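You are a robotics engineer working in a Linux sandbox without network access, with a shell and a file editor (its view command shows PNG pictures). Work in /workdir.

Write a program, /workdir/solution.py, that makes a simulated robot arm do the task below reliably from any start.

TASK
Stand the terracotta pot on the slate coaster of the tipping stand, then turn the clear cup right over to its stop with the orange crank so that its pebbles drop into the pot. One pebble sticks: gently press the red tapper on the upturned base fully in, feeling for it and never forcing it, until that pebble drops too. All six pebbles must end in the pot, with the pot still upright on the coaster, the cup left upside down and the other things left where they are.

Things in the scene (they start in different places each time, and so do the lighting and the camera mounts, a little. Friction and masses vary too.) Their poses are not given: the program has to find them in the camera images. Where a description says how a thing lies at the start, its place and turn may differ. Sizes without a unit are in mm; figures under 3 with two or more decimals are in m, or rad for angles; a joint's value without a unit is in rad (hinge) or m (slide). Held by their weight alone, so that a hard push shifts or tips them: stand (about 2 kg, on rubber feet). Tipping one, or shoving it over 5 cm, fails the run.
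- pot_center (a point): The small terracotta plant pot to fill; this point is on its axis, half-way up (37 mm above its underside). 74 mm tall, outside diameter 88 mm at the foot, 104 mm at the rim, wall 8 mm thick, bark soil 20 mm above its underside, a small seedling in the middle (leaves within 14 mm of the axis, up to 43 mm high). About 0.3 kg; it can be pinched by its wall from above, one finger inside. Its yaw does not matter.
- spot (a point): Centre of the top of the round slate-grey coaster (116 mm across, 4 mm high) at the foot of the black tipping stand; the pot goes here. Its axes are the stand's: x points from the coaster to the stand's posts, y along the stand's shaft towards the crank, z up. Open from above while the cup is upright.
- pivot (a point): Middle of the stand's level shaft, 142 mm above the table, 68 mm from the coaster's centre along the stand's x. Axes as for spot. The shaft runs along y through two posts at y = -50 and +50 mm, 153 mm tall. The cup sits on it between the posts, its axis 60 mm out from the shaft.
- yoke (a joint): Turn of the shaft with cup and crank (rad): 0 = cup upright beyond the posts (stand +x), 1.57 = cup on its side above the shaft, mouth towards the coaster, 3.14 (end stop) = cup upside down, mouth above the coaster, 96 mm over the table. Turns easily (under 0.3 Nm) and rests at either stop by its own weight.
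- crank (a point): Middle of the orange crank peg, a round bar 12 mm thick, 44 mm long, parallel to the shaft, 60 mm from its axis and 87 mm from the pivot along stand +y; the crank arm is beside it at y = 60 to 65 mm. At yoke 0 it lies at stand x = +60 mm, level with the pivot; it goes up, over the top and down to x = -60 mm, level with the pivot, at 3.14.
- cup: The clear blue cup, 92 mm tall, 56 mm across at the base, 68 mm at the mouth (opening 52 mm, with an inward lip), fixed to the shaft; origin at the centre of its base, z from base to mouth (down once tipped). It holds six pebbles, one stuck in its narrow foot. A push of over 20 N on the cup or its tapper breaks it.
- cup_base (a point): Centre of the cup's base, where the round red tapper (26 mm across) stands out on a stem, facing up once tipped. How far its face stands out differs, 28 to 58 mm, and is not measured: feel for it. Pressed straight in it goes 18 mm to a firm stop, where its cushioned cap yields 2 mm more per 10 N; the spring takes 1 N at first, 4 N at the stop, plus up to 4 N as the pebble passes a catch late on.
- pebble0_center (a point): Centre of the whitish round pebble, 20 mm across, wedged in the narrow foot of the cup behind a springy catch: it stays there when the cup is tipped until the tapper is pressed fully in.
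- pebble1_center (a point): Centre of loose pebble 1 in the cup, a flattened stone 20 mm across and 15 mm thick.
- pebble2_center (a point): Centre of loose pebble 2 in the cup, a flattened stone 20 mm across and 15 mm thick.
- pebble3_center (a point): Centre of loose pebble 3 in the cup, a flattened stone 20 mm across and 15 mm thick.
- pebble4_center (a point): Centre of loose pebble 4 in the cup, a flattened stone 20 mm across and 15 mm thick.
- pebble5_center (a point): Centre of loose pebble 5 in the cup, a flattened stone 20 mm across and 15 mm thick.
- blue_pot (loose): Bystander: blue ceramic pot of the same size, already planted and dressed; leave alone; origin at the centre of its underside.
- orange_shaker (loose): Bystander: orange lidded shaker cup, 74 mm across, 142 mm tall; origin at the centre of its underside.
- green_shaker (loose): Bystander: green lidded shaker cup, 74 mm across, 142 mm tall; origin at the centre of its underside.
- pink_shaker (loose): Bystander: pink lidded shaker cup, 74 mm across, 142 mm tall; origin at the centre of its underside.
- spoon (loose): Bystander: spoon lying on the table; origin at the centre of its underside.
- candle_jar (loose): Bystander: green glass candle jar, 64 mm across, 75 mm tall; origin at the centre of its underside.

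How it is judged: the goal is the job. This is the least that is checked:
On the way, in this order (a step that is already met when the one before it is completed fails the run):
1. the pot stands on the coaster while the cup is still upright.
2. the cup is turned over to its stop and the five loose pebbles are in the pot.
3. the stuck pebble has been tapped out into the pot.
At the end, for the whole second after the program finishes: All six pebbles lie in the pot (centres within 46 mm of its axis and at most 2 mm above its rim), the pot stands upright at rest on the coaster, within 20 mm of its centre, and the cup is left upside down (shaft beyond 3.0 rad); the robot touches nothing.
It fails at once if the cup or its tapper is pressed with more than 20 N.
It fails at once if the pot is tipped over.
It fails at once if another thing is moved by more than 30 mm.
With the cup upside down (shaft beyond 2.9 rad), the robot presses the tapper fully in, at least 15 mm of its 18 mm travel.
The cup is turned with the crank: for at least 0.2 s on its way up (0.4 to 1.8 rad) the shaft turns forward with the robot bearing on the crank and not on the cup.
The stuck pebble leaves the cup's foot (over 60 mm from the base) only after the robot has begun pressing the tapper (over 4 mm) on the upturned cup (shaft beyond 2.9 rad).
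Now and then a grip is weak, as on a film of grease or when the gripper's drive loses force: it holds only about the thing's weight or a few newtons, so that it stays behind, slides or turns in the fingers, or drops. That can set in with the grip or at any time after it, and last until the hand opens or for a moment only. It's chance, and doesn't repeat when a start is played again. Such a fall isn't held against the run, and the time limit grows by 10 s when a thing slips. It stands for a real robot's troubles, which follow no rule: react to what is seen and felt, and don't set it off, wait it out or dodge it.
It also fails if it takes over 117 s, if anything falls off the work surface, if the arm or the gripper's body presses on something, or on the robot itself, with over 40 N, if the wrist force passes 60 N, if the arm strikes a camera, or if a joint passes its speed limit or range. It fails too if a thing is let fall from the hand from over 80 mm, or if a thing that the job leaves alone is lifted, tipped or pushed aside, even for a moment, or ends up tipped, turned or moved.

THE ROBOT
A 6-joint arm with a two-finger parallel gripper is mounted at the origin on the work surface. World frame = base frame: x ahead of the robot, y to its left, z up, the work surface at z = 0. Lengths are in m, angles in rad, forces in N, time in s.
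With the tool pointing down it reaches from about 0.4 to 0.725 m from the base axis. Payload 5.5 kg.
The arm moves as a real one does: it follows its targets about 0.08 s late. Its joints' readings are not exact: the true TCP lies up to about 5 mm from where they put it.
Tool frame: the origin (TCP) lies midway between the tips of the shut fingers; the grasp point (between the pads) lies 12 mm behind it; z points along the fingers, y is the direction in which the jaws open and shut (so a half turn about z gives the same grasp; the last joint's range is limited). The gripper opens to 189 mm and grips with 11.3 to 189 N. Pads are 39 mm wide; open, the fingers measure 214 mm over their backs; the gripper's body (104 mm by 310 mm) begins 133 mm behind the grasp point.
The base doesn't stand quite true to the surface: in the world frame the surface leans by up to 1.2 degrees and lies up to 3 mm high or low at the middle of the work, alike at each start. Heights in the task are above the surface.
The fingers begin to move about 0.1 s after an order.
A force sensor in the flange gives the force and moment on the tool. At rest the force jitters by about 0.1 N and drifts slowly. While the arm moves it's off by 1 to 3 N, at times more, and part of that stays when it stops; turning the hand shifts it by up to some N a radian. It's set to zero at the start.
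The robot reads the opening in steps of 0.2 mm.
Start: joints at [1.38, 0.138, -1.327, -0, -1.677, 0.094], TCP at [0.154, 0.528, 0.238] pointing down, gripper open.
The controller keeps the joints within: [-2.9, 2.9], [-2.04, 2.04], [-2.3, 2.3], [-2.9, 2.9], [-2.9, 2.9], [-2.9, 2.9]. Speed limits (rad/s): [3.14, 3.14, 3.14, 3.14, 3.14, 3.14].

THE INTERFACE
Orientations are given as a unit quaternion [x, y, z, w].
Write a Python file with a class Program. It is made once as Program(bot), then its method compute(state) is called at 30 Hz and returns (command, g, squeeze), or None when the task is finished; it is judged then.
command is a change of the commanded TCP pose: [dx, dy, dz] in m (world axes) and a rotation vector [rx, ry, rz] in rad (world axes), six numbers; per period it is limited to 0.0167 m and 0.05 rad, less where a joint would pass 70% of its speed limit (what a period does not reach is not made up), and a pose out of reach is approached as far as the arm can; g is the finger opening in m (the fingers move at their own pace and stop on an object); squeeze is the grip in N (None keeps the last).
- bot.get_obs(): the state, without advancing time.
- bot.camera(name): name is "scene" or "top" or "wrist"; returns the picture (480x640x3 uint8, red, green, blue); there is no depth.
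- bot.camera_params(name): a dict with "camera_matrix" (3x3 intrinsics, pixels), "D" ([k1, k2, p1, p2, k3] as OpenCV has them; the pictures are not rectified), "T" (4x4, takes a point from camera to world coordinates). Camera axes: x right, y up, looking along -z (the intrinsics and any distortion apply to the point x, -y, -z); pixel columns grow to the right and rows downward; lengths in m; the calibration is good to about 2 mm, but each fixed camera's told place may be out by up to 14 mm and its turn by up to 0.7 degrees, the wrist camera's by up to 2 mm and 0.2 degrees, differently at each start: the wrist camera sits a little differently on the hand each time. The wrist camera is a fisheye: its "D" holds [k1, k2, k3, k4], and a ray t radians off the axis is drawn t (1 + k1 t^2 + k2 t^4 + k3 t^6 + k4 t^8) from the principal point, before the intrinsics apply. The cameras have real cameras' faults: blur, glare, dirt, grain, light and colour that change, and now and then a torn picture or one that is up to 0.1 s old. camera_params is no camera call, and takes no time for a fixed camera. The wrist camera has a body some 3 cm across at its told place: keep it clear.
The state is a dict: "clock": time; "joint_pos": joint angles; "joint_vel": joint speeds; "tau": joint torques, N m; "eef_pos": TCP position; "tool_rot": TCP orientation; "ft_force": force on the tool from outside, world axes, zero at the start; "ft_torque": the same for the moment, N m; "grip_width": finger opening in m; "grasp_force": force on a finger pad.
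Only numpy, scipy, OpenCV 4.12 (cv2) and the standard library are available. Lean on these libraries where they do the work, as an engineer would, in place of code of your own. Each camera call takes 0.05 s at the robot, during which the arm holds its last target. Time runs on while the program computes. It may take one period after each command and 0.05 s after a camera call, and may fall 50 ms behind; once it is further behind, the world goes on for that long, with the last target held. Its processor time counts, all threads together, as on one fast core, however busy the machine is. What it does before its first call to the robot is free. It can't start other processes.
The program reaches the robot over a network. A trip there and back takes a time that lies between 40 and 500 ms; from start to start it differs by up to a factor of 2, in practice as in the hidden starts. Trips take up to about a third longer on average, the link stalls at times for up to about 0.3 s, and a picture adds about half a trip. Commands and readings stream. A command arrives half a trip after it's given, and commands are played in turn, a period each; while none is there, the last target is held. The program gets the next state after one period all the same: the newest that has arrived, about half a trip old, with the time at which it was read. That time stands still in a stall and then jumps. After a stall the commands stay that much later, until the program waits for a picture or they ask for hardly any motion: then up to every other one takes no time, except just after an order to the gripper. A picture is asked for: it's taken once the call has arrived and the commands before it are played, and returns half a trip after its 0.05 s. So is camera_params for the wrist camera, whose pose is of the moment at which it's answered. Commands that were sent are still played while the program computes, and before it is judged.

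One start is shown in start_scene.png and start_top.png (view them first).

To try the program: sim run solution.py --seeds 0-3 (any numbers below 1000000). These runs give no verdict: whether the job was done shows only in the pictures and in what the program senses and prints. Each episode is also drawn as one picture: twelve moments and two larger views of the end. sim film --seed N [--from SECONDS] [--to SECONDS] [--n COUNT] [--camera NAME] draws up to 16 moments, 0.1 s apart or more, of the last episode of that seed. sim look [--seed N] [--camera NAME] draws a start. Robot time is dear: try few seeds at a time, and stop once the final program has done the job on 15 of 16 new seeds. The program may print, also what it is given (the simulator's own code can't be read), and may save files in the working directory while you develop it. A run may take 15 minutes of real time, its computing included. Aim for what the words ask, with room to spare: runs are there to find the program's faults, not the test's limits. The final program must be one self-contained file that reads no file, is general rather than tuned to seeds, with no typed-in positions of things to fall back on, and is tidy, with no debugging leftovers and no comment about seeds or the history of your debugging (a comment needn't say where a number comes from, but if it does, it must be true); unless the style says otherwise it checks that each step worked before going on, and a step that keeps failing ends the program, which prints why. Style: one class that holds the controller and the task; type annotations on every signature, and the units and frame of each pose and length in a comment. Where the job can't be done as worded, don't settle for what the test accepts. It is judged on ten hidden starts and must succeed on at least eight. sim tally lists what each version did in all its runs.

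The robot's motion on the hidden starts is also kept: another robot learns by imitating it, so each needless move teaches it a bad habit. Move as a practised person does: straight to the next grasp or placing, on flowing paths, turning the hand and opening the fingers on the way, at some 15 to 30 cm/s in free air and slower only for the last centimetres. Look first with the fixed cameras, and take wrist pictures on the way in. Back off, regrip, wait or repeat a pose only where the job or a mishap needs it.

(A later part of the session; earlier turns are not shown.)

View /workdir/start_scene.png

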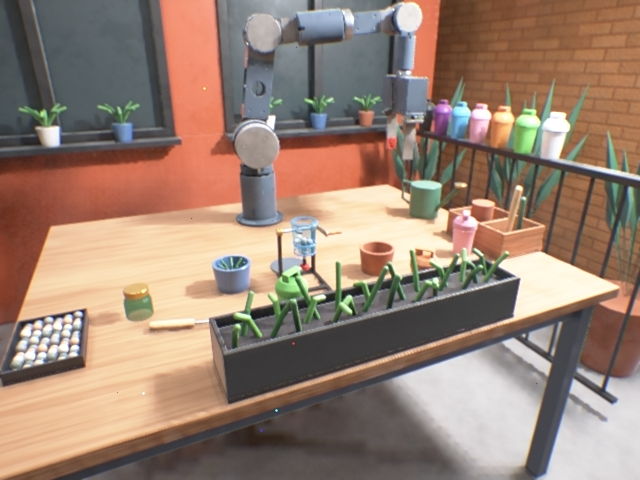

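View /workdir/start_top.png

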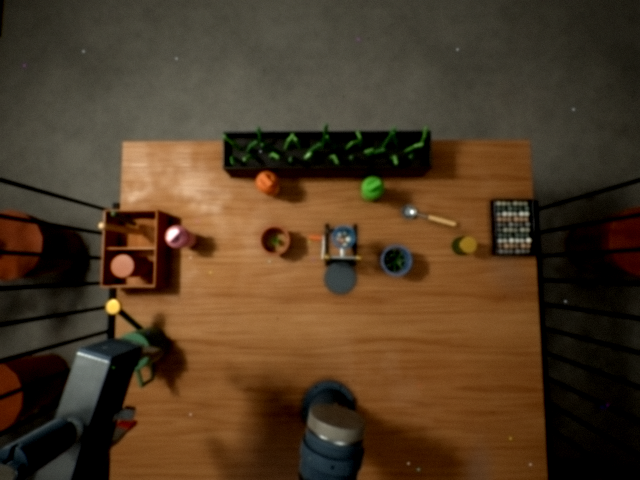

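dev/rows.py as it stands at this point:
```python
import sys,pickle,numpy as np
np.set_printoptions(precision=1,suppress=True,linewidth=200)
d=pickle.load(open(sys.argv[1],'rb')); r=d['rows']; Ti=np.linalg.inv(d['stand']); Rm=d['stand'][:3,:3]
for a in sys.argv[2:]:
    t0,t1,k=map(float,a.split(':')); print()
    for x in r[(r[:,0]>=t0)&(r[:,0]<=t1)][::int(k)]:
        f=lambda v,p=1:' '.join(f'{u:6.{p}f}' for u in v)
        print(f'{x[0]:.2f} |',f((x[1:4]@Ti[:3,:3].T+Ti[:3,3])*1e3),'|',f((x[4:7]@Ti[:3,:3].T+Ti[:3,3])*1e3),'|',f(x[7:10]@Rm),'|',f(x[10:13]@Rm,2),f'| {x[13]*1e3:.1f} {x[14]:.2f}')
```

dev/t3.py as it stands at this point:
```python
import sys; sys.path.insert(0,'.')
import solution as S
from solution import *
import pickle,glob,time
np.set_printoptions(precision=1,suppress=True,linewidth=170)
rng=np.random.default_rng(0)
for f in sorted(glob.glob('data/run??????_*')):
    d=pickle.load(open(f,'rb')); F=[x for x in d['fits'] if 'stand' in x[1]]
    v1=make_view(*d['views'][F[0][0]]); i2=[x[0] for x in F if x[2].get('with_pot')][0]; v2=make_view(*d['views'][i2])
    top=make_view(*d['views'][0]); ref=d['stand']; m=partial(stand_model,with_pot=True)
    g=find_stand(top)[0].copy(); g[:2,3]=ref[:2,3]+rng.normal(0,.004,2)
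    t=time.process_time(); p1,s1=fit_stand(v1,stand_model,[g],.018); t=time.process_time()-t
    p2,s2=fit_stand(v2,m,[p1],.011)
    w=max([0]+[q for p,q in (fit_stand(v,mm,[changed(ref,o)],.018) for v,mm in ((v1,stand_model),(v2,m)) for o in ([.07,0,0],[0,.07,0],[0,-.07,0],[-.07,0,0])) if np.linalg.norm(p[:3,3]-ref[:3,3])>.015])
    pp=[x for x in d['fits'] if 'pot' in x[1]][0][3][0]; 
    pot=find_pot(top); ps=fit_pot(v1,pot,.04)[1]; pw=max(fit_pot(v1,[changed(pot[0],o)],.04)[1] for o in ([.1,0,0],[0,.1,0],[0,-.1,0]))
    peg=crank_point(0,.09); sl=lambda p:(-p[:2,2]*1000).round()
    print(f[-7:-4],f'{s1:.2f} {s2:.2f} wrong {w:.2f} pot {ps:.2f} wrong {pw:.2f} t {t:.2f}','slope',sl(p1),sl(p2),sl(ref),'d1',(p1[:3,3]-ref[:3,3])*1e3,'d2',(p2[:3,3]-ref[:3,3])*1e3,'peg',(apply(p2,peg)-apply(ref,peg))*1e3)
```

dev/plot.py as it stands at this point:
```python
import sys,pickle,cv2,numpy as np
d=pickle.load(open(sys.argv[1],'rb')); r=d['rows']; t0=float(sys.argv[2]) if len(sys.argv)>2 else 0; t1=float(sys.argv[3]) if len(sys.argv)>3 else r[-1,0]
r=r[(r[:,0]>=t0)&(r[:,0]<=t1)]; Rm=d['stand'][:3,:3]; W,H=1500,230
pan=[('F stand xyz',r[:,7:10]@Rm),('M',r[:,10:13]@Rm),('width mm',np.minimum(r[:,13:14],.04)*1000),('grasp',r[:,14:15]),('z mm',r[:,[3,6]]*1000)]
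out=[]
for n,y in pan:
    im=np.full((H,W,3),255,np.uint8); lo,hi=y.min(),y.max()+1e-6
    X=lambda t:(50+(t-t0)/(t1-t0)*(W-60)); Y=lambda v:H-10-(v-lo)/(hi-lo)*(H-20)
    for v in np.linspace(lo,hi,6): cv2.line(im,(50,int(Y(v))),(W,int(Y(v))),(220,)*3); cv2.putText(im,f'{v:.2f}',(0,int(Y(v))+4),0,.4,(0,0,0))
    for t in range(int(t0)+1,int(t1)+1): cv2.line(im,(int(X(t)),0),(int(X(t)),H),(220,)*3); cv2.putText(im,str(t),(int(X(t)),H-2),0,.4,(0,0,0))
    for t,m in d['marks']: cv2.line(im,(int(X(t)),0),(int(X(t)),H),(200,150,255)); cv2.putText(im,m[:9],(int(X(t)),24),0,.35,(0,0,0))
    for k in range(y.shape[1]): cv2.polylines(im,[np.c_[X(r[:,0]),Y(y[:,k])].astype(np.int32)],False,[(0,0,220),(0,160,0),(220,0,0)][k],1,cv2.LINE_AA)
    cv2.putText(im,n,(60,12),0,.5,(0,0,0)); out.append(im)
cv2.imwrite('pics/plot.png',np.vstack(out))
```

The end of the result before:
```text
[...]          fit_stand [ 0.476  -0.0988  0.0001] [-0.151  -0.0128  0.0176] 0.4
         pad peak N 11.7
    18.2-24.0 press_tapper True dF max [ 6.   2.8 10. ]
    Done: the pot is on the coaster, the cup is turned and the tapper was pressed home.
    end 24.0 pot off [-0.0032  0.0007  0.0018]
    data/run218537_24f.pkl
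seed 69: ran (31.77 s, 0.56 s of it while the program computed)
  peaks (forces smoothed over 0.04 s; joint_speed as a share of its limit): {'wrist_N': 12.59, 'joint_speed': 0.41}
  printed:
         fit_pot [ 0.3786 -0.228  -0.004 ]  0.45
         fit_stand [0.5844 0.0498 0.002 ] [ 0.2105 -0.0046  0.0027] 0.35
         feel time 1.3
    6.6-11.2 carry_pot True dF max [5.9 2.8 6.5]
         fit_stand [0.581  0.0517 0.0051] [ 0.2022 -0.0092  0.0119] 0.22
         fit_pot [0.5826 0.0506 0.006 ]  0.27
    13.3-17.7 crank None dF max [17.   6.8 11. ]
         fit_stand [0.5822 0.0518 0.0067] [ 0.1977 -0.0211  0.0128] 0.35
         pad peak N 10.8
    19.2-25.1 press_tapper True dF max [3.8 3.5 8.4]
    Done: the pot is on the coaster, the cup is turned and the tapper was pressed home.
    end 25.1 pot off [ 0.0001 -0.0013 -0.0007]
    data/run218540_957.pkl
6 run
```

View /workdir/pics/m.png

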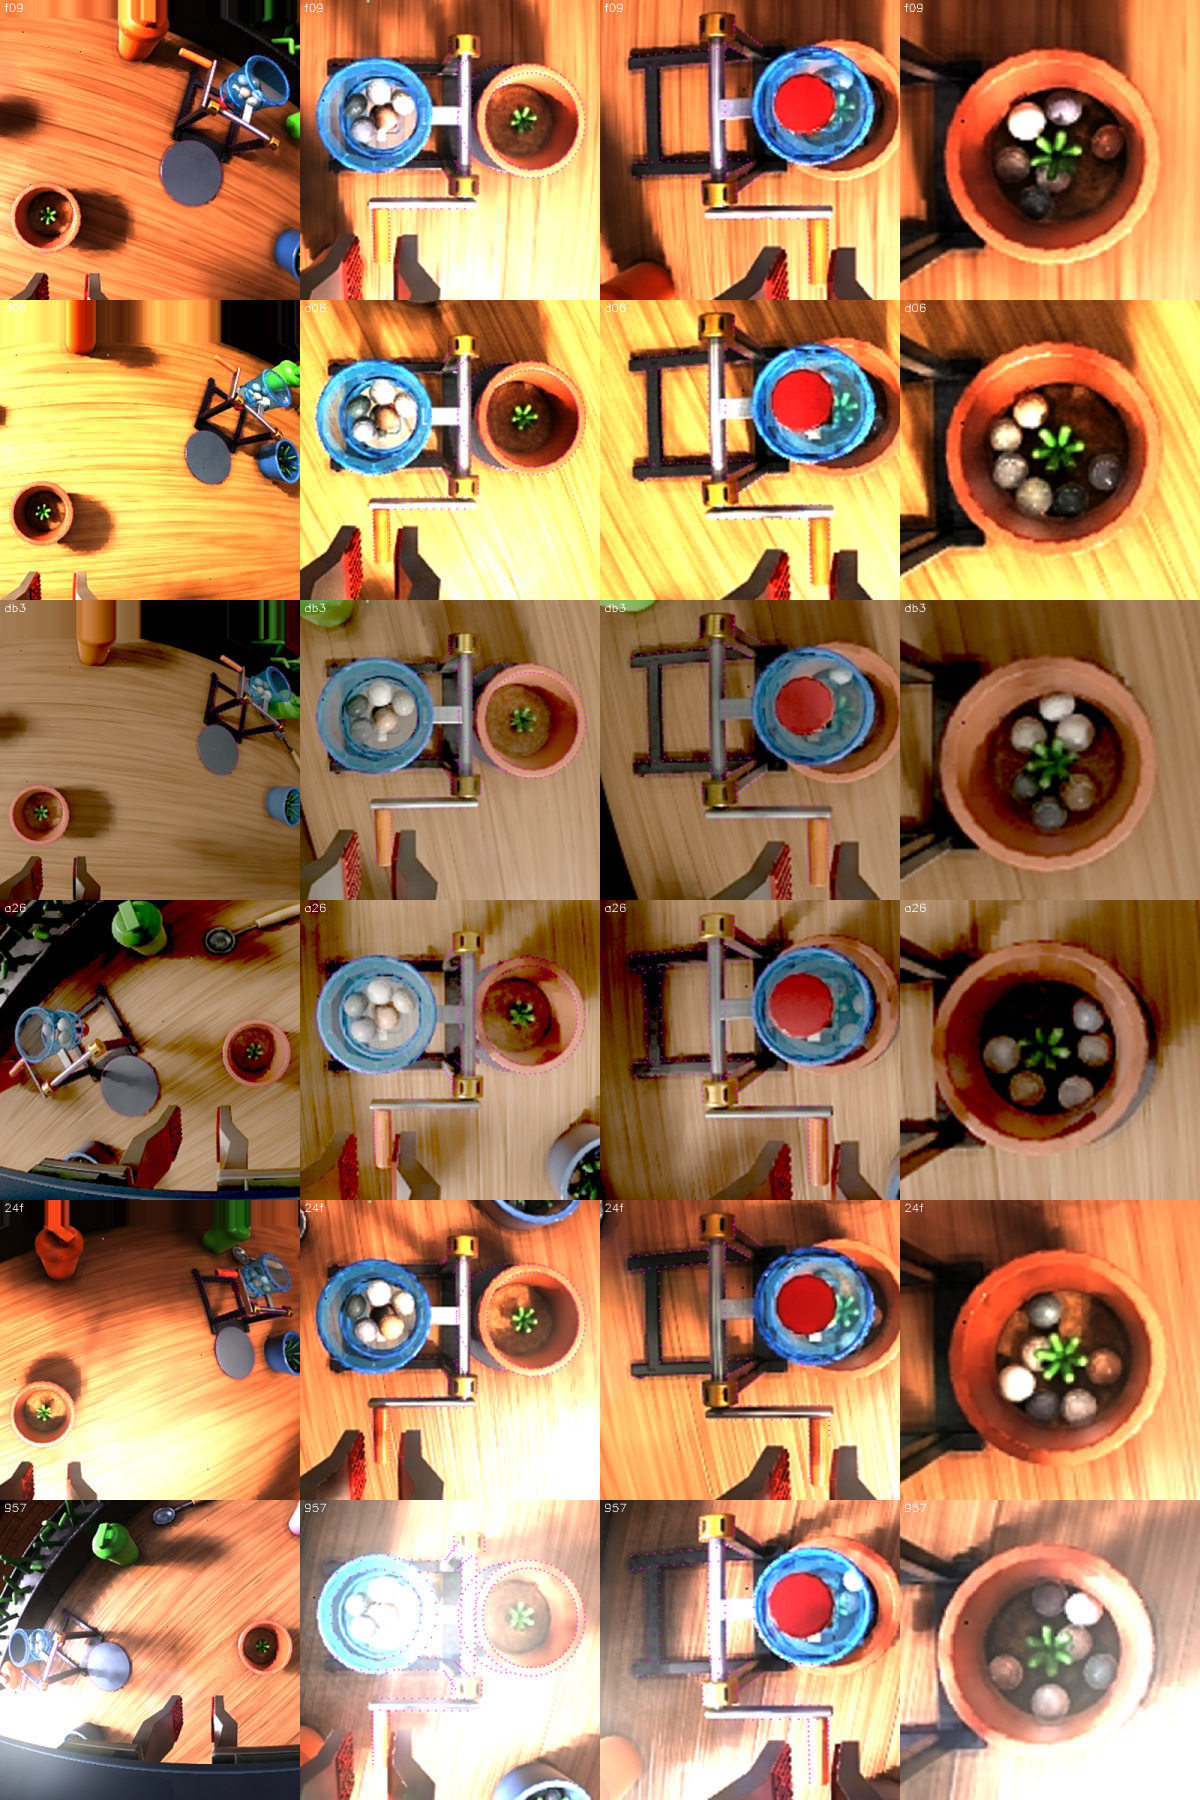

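```bash
cd /workdir; python3 dev/rows.py data/run218428_db3.pkl 21.3:24.4:2; python3 -c "
import cv2,numpy as np,pickle
d=pickle.load(open('data/run218429_a26.pkl','rb')); m=d['views'][-1][0][40:300,150:480,::-1]
cv2.imwrite('pics/m2.png',cv2.resize((255*(m/255.)**.4).astype(np.uint8),None,fx=4,fy=4,interpolation=cv2.INTER_CUBIC))"
```

View /workdir/pics/m2.png

```text

21.37 |    7.9    0.2  229.0 |    7.8   -0.4  222.6 |   -0.1    7.8    0.0 |   0.20  -0.03   0.02 | 0.4 0.00
21.40 |    7.9    0.2  228.4 |    7.8   -0.4  221.4 |   -0.3    7.8    0.1 |   0.21  -0.04   0.01 | 0.4 0.00
21.43 |    7.9    0.2  228.0 |    7.8   -0.4  220.6 |    0.1    7.8    0.4 |   0.21  -0.04   0.02 | 0.4 0.00
21.49 |    7.8    0.2  227.0 |    7.8   -0.4  219.8 |   -0.3    7.7   -0.1 |   0.20  -0.02   0.03 | 0.4 0.00
21.62 |    7.8    0.1  225.4 |    7.8   -0.5  218.6 |   -0.1    7.7    0.3 |   0.21  -0.03   0.02 | 0.4 0.00
21.69 |    7.8    0.1  224.5 |    7.8   -0.5  217.6 |    0.4    7.8   -0.1 |   0.23  -0.04   0.02 | 0.4 0.00
21.77 |    7.8    0.1  223.7 |    7.8   -0.5  216.6 |    0.4    7.8    0.7 |   0.22  -0.04   0.01 | 0.4 0.00
21.83 |    7.8    0.0  222.7 |    7.8   -0.5  215.7 |   -0.1    8.9   -0.3 |   0.36  -0.01   0.02 | 0.4 0.00
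21.89 |    7.9   -0.4  221.9 |    7.8   -0.5  214.7 |    0.1    7.7   -0.1 |   0.18  -0.04   0.02 | 0.4 0.00
21.96 |    7.9   -0.4  221.0 |    7.8   -0.5  213.8 |    0.2    8.4    0.3 |   0.21  -0.04   0.03 | 0.4 0.00
22.03 |    7.9   -0.4  219.9 |    7.7   -0.6  212.9 |    0.2    7.7    0.5 |   0.22  -0.04   0.02 | 0.4 0.01
22.10 |    7.9   -0.4  218.9 |    7.7   -0.6  211.9 |   -0.2    8.2    0.9 |   0.24  -0.02   0.03 | 0.4 0.31
22.17 |    7.9   -0.4  217.9 |    7.7   -0.6  210.9 |    0.6    7.8    1.4 |   0.30  -0.06   0.02 | 0.4 0.65
22.22 |    7.9   -0.5  217.2 |    7.7   -0.6  210.0 |   -0.2    8.0    2.0 |   0.35  -0.03   0.02 | 0.4 0.85
22.28 |    7.9   -0.5  216.3 |    7.7   -0.6  209.3 |    0.3    8.3    2.6 |   0.39  -0.05   0.02 | 0.4 0.94
22.37 |    7.9   -0.4  215.1 |    7.7   -0.6  208.3 |    0.0    7.9    1.9 |   0.42  -0.06   0.01 | 0.4 1.02
22.43 |    7.9   -0.5  214.3 |    7.7   -0.6  207.4 |    0.5    7.8    2.2 |   0.45  -0.09   0.01 | 0.4 1.08
22.49 |    7.9   -0.5  213.3 |    7.7   -0.7  206.8 |    0.3    8.3    2.8 |   0.49  -0.11   0.02 | 0.4 1.13
22.52 |    7.9   -0.5  212.8 |    7.7   -0.7  206.3 |    0.2    8.4    2.6 |   0.51  -0.12   0.03 | 0.4 1.16
22.57 |    7.9   -0.5  212.1 |    7.7   -0.7  205.6 |    0.2    9.0    2.4 |   0.54  -0.13   0.03 | 0.4 1.20
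22.68 |    7.9   -0.5  210.5 |    7.7   -0.7  204.9 |    0.9    8.8    2.5 |   0.59  -0.19   0.02 | 0.4 1.27
22.75 |    7.9   -0.6  209.8 |    7.7   -0.7  204.5 |    0.8    9.0    3.3 |   0.64  -0.23   0.02 | 0.4 1.30
22.79 |    7.9   -0.6  209.2 |    7.7   -0.7  203.8 |    0.7    8.9    2.8 |   0.66  -0.23   0.03 | 0.4 1.32
22.86 |    7.9   -0.6  208.3 |    7.7   -0.7  203.1 |    0.9    9.5    3.0 |   0.71  -0.26   0.02 | 0.4 1.36
22.96 |    7.8   -0.6  207.2 |    7.7   -0.7  202.4 |    1.3    9.9    3.0 |   0.75  -0.32   0.03 | 0.4 1.40
23.03 |    7.9   -0.6  206.6 |    7.7   -0.7  202.3 |    1.0    9.9    3.5 |   0.76  -0.34   0.02 | 0.4 1.42
23.11 |    7.9   -0.6  206.0 |    7.7   -0.7  201.4 |    0.9    9.7    3.1 |   0.78  -0.35   0.04 | 0.4 1.44
23.18 |    7.8   -0.6  205.2 |    7.7   -0.8  200.8 |    1.1   10.0    3.2 |   0.82  -0.39   0.02 | 0.4 1.46
23.23 |    7.8   -0.6  204.7 |    7.7   -0.8  200.5 |    1.1   10.0    3.6 |   0.84  -0.42   0.03 | 0.4 1.50
23.29 |    7.8   -0.6  203.9 |    7.7   -0.8  200.1 |    1.4    9.9    3.4 |   0.88  -0.44   0.03 | 0.4 1.56
23.32 |    7.8   -0.6  203.6 |    7.7   -0.8  199.5 |    1.2    9.9    3.3 |   0.87  -0.45   0.03 | 0.4 1.59
23.35 |    7.8   -0.6  203.3 |    7.6   -0.8  199.1 |    1.2    9.8    3.1 |   0.91  -0.46   0.03 | 0.4 1.61
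23.42 |    7.8   -0.6  202.9 |    7.6   -0.8  198.9 |    1.5   10.4    3.9 |   0.93  -0.51   0.03 | 0.4 1.68
23.54 |    7.8   -0.6  201.8 |    7.6   -0.8  198.8 |    1.4   10.1    5.5 |   1.01  -0.49   0.02 | 0.4 2.59
23.60 |    7.9   -0.7  201.3 |    7.6   -0.8  198.8 |    1.4   10.2    5.2 |   1.01  -0.46   0.03 | 0.4 2.57
23.69 |    7.8   -0.6  200.8 |    7.6   -0.8  198.5 |    1.5   10.0    5.0 |   1.02  -0.54   0.03 | 0.4 2.46
23.76 |    7.9   -0.7  200.3 |    7.6   -0.8  198.4 |    1.3   11.1    9.4 |   1.25  -0.41   0.03 | 0.4 5.08
23.82 |    7.9   -0.7  200.2 |    7.6   -0.8  198.4 |   -0.1   10.9   12.8 |   1.31  -0.09   0.04 | 0.4 6.45
23.88 |    7.9   -0.7  200.1 |    7.6   -0.8  198.5 |   -0.5   11.4   14.0 |   1.34   0.01   0.03 | 0.4 7.07
23.94 |    8.0   -0.7  200.1 |    7.6   -0.8  199.7 |   -0.4   11.1   14.2 |   1.34   0.04   0.04 | 0.4 7.05
24.02 |    8.0   -0.7  200.1 |    7.7   -0.7  203.3 |   -0.8   11.6   16.0 |   1.39   0.14   0.04 | 0.4 7.95
24.09 |    8.0   -0.7  200.0 |    7.7   -0.7  210.4 |   -1.1   11.9   18.3 |   1.44   0.29   0.04 | 0.4 8.96
24.14 |    8.0   -0.6  200.0 |    7.8   -0.5  221.1 |   -1.2   11.7   18.0 |   1.43   0.32   0.04 | 0.4 8.90
24.21 |    8.0   -0.7  200.1 |    7.8   -0.4  234.4 |   -1.3   11.7   17.8 |   1.43   0.31   0.03 | 0.4 8.84
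24.23 |    8.0   -0.6  200.1 |    7.9   -0.3  247.9 |   -1.1   11.6   17.9 |   1.43   0.31   0.03 | 0.4 8.84
24.29 |    8.0   -0.7  200.0 |    7.9   -0.1  258.7 |   -1.0   11.6   17.8 |   1.42   0.31   0.04 | 0.4 8.82
```

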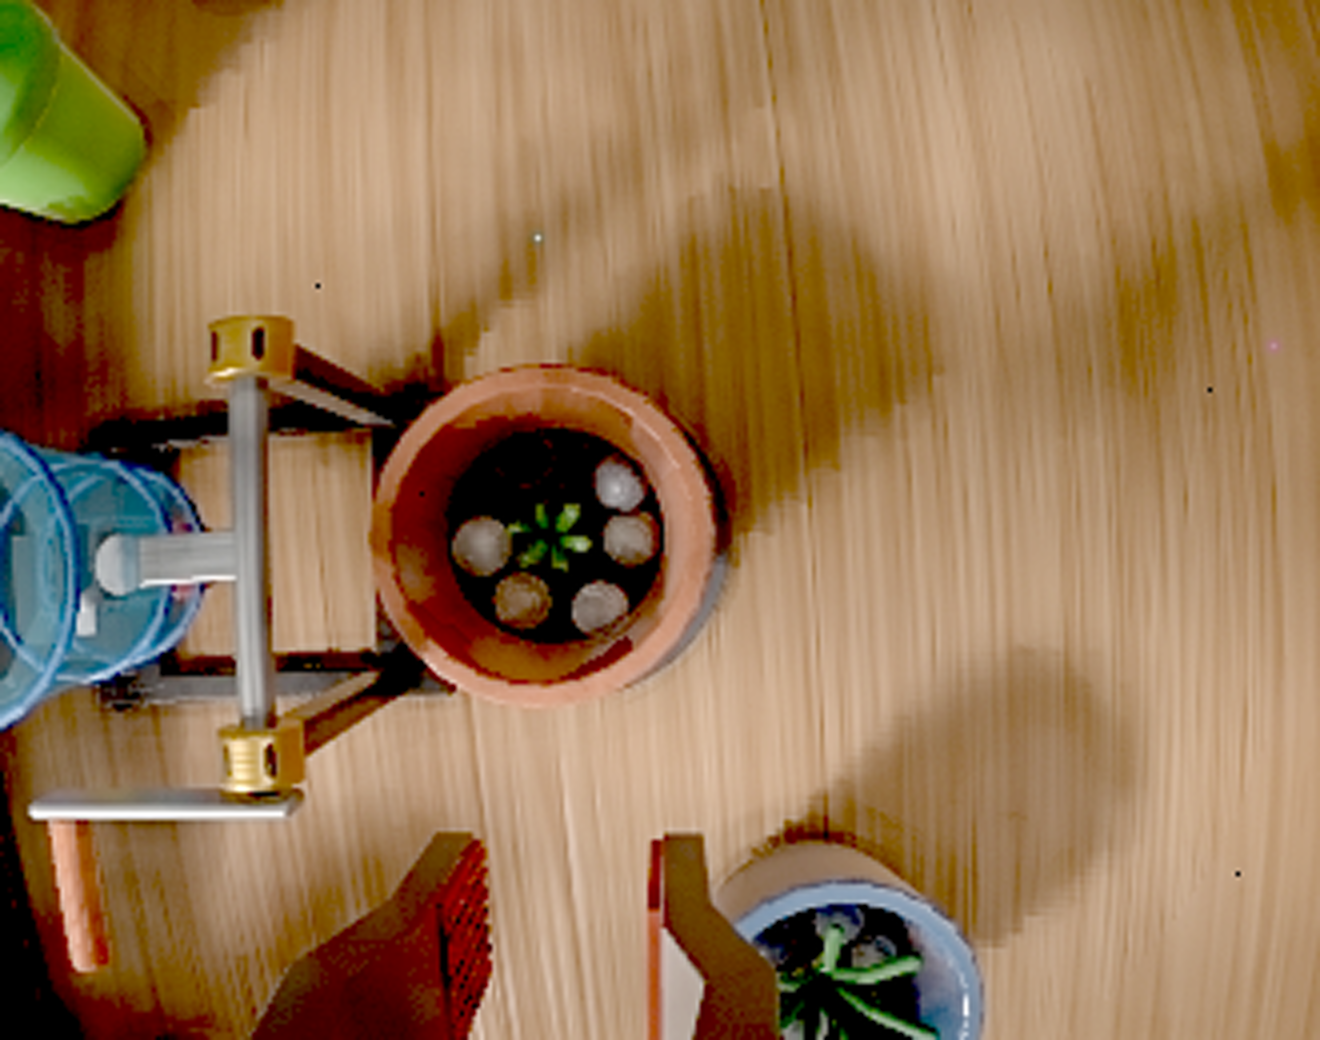

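```bash
cd /workdir; cat > dev/t4.py <<'E'
import pickle,glob,numpy as np,cv2,sys
im=np.full((800,1500,3),255,np.uint8); rng=np.random.default_rng(1)
for z in range(195,252,5): cv2.line(im,(int((252-z)*26),0),(int((252-z)*26),800),(220,)*3); cv2.putText(im,str(z),(int((252-z)*26),795),0,.4,(0,0,0))
for f in range(0,20,2): cv2.line(im,(0,780-f*38),(1500,780-f*38),(220,)*3); cv2.putText(im,str(f),(0,780-f*38),0,.4,(0,0,0))
for f in sorted(glob.glob('data/run??????_*'))[-int(sys.argv[1]):]:
    d=pickle.load(open(f,'rb')); r=d['rows']; t0=[m[0] for m in d['marks'] if m[1]=='feel_down'][-1]; r=r[(r[:,0]>t0)&(r[:,0]<d['marks'][-1][0]+.5)]
    if not len(r): continue
    k=r[:,14].argmax(); r=r[:k+1]; Ti=np.linalg.inv(d['stand']); z=(r[:,1:4]@Ti[2,:3]+Ti[2,3])*1e3; zc=(r[:,4:7]@Ti[2,:3]+Ti[2,3])*1e3; F=2*r[:,14]
    c=tuple(int(x) for x in rng.integers(0,200,3)); cv2.polylines(im,[np.c_[(252-z)*26,780-F*38].astype(np.int32)],False,c,1,cv2.LINE_AA); cv2.putText(im,f[-7:-4],(int((252-z[-1])*26),int(775-F[-1]*38)),0,.4,c)
    i=np.flatnonzero(F>.15)[0]; j=np.flatnonzero(F<6.2)[-1]
    print(f[-7:-4],f'touch {z[i]:.1f} end {z[-1]:.1f} travel {z[i]-z[-1]:.1f} peak {F[-1]:.1f} k {(F[-1]-F[j])/(z[j]-z[-1]):.1f} cmd-lag {z[-1]-zc.min():.1f} r {np.hypot(*r[-1,1:3]):.2f}')
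cv2.imwrite('pics/plot.png',im)
E
python3 dev/t4.py 30
```

View /workdir/pics/plot.png

```text
dc1 touch 228.1 end 207.9 travel 20.2 peak 10.5 k 4.0 cmd-lag 1.0 r 0.49
1ee touch 243.0 end 223.5 travel 19.4 peak 11.5 k 3.9 cmd-lag 0.9 r 0.45
f48 touch 235.2 end 214.6 travel 20.6 peak 11.4 k 4.1 cmd-lag 1.0 r 0.54
27b touch 244.1 end 223.7 travel 20.4 peak 11.2 k 4.0 cmd-lag 1.0 r 0.54
d70 touch 236.7 end 216.4 travel 20.3 peak 10.1 k 3.9 cmd-lag 1.0 r 0.57
e55 touch 224.3 end 204.1 travel 20.2 peak 10.6 k 3.9 cmd-lag 0.8 r 0.49
520 touch 223.3 end 203.2 travel 20.1 peak 10.2 k 4.0 cmd-lag 1.0 r 0.56
c72 touch 231.5 end 211.0 travel 20.5 peak 11.2 k 3.9 cmd-lag 1.0 r 0.47
9da touch 223.5 end 203.0 travel 20.6 peak 11.5 k 4.0 cmd-lag 1.0 r 0.50
bcc touch 241.3 end 221.1 travel 20.3 peak 11.1 k 4.0 cmd-lag 1.0 r 0.56
955 touch 241.7 end 221.1 travel 20.6 peak 11.0 k 3.9 cmd-lag 1.0 r 0.53
a1d touch 231.2 end 211.0 travel 20.2 peak 10.0 k 4.0 cmd-lag 1.0 r 0.48
622 touch 219.2 end 199.3 travel 19.9 peak 10.9 k 4.0 cmd-lag 1.0 r 0.51
f09 touch 227.0 end 206.6 travel 20.4 peak 11.3 k 4.0 cmd-lag 1.1 r 0.56
d06 touch 234.0 end 213.4 travel 20.6 peak 11.7 k 4.1 cmd-lag 1.1 r 0.48
db3 touch 219.4 end 200.0 travel 19.4 peak 18.0 k 24.5 cmd-lag 1.6 r 0.59
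a26 touch 236.8 end 216.5 travel 20.3 peak 11.6 k 4.0 cmd-lag 1.1 r 0.56
24f touch 225.8 end 205.1 travel 20.7 peak 11.7 k 4.1 cmd-lag 1.0 r 0.49
957 touch 241.0 end 220.6 travel 20.4 peak 10.8 k 4.0 cmd-lag 1.0 r 0.59
```

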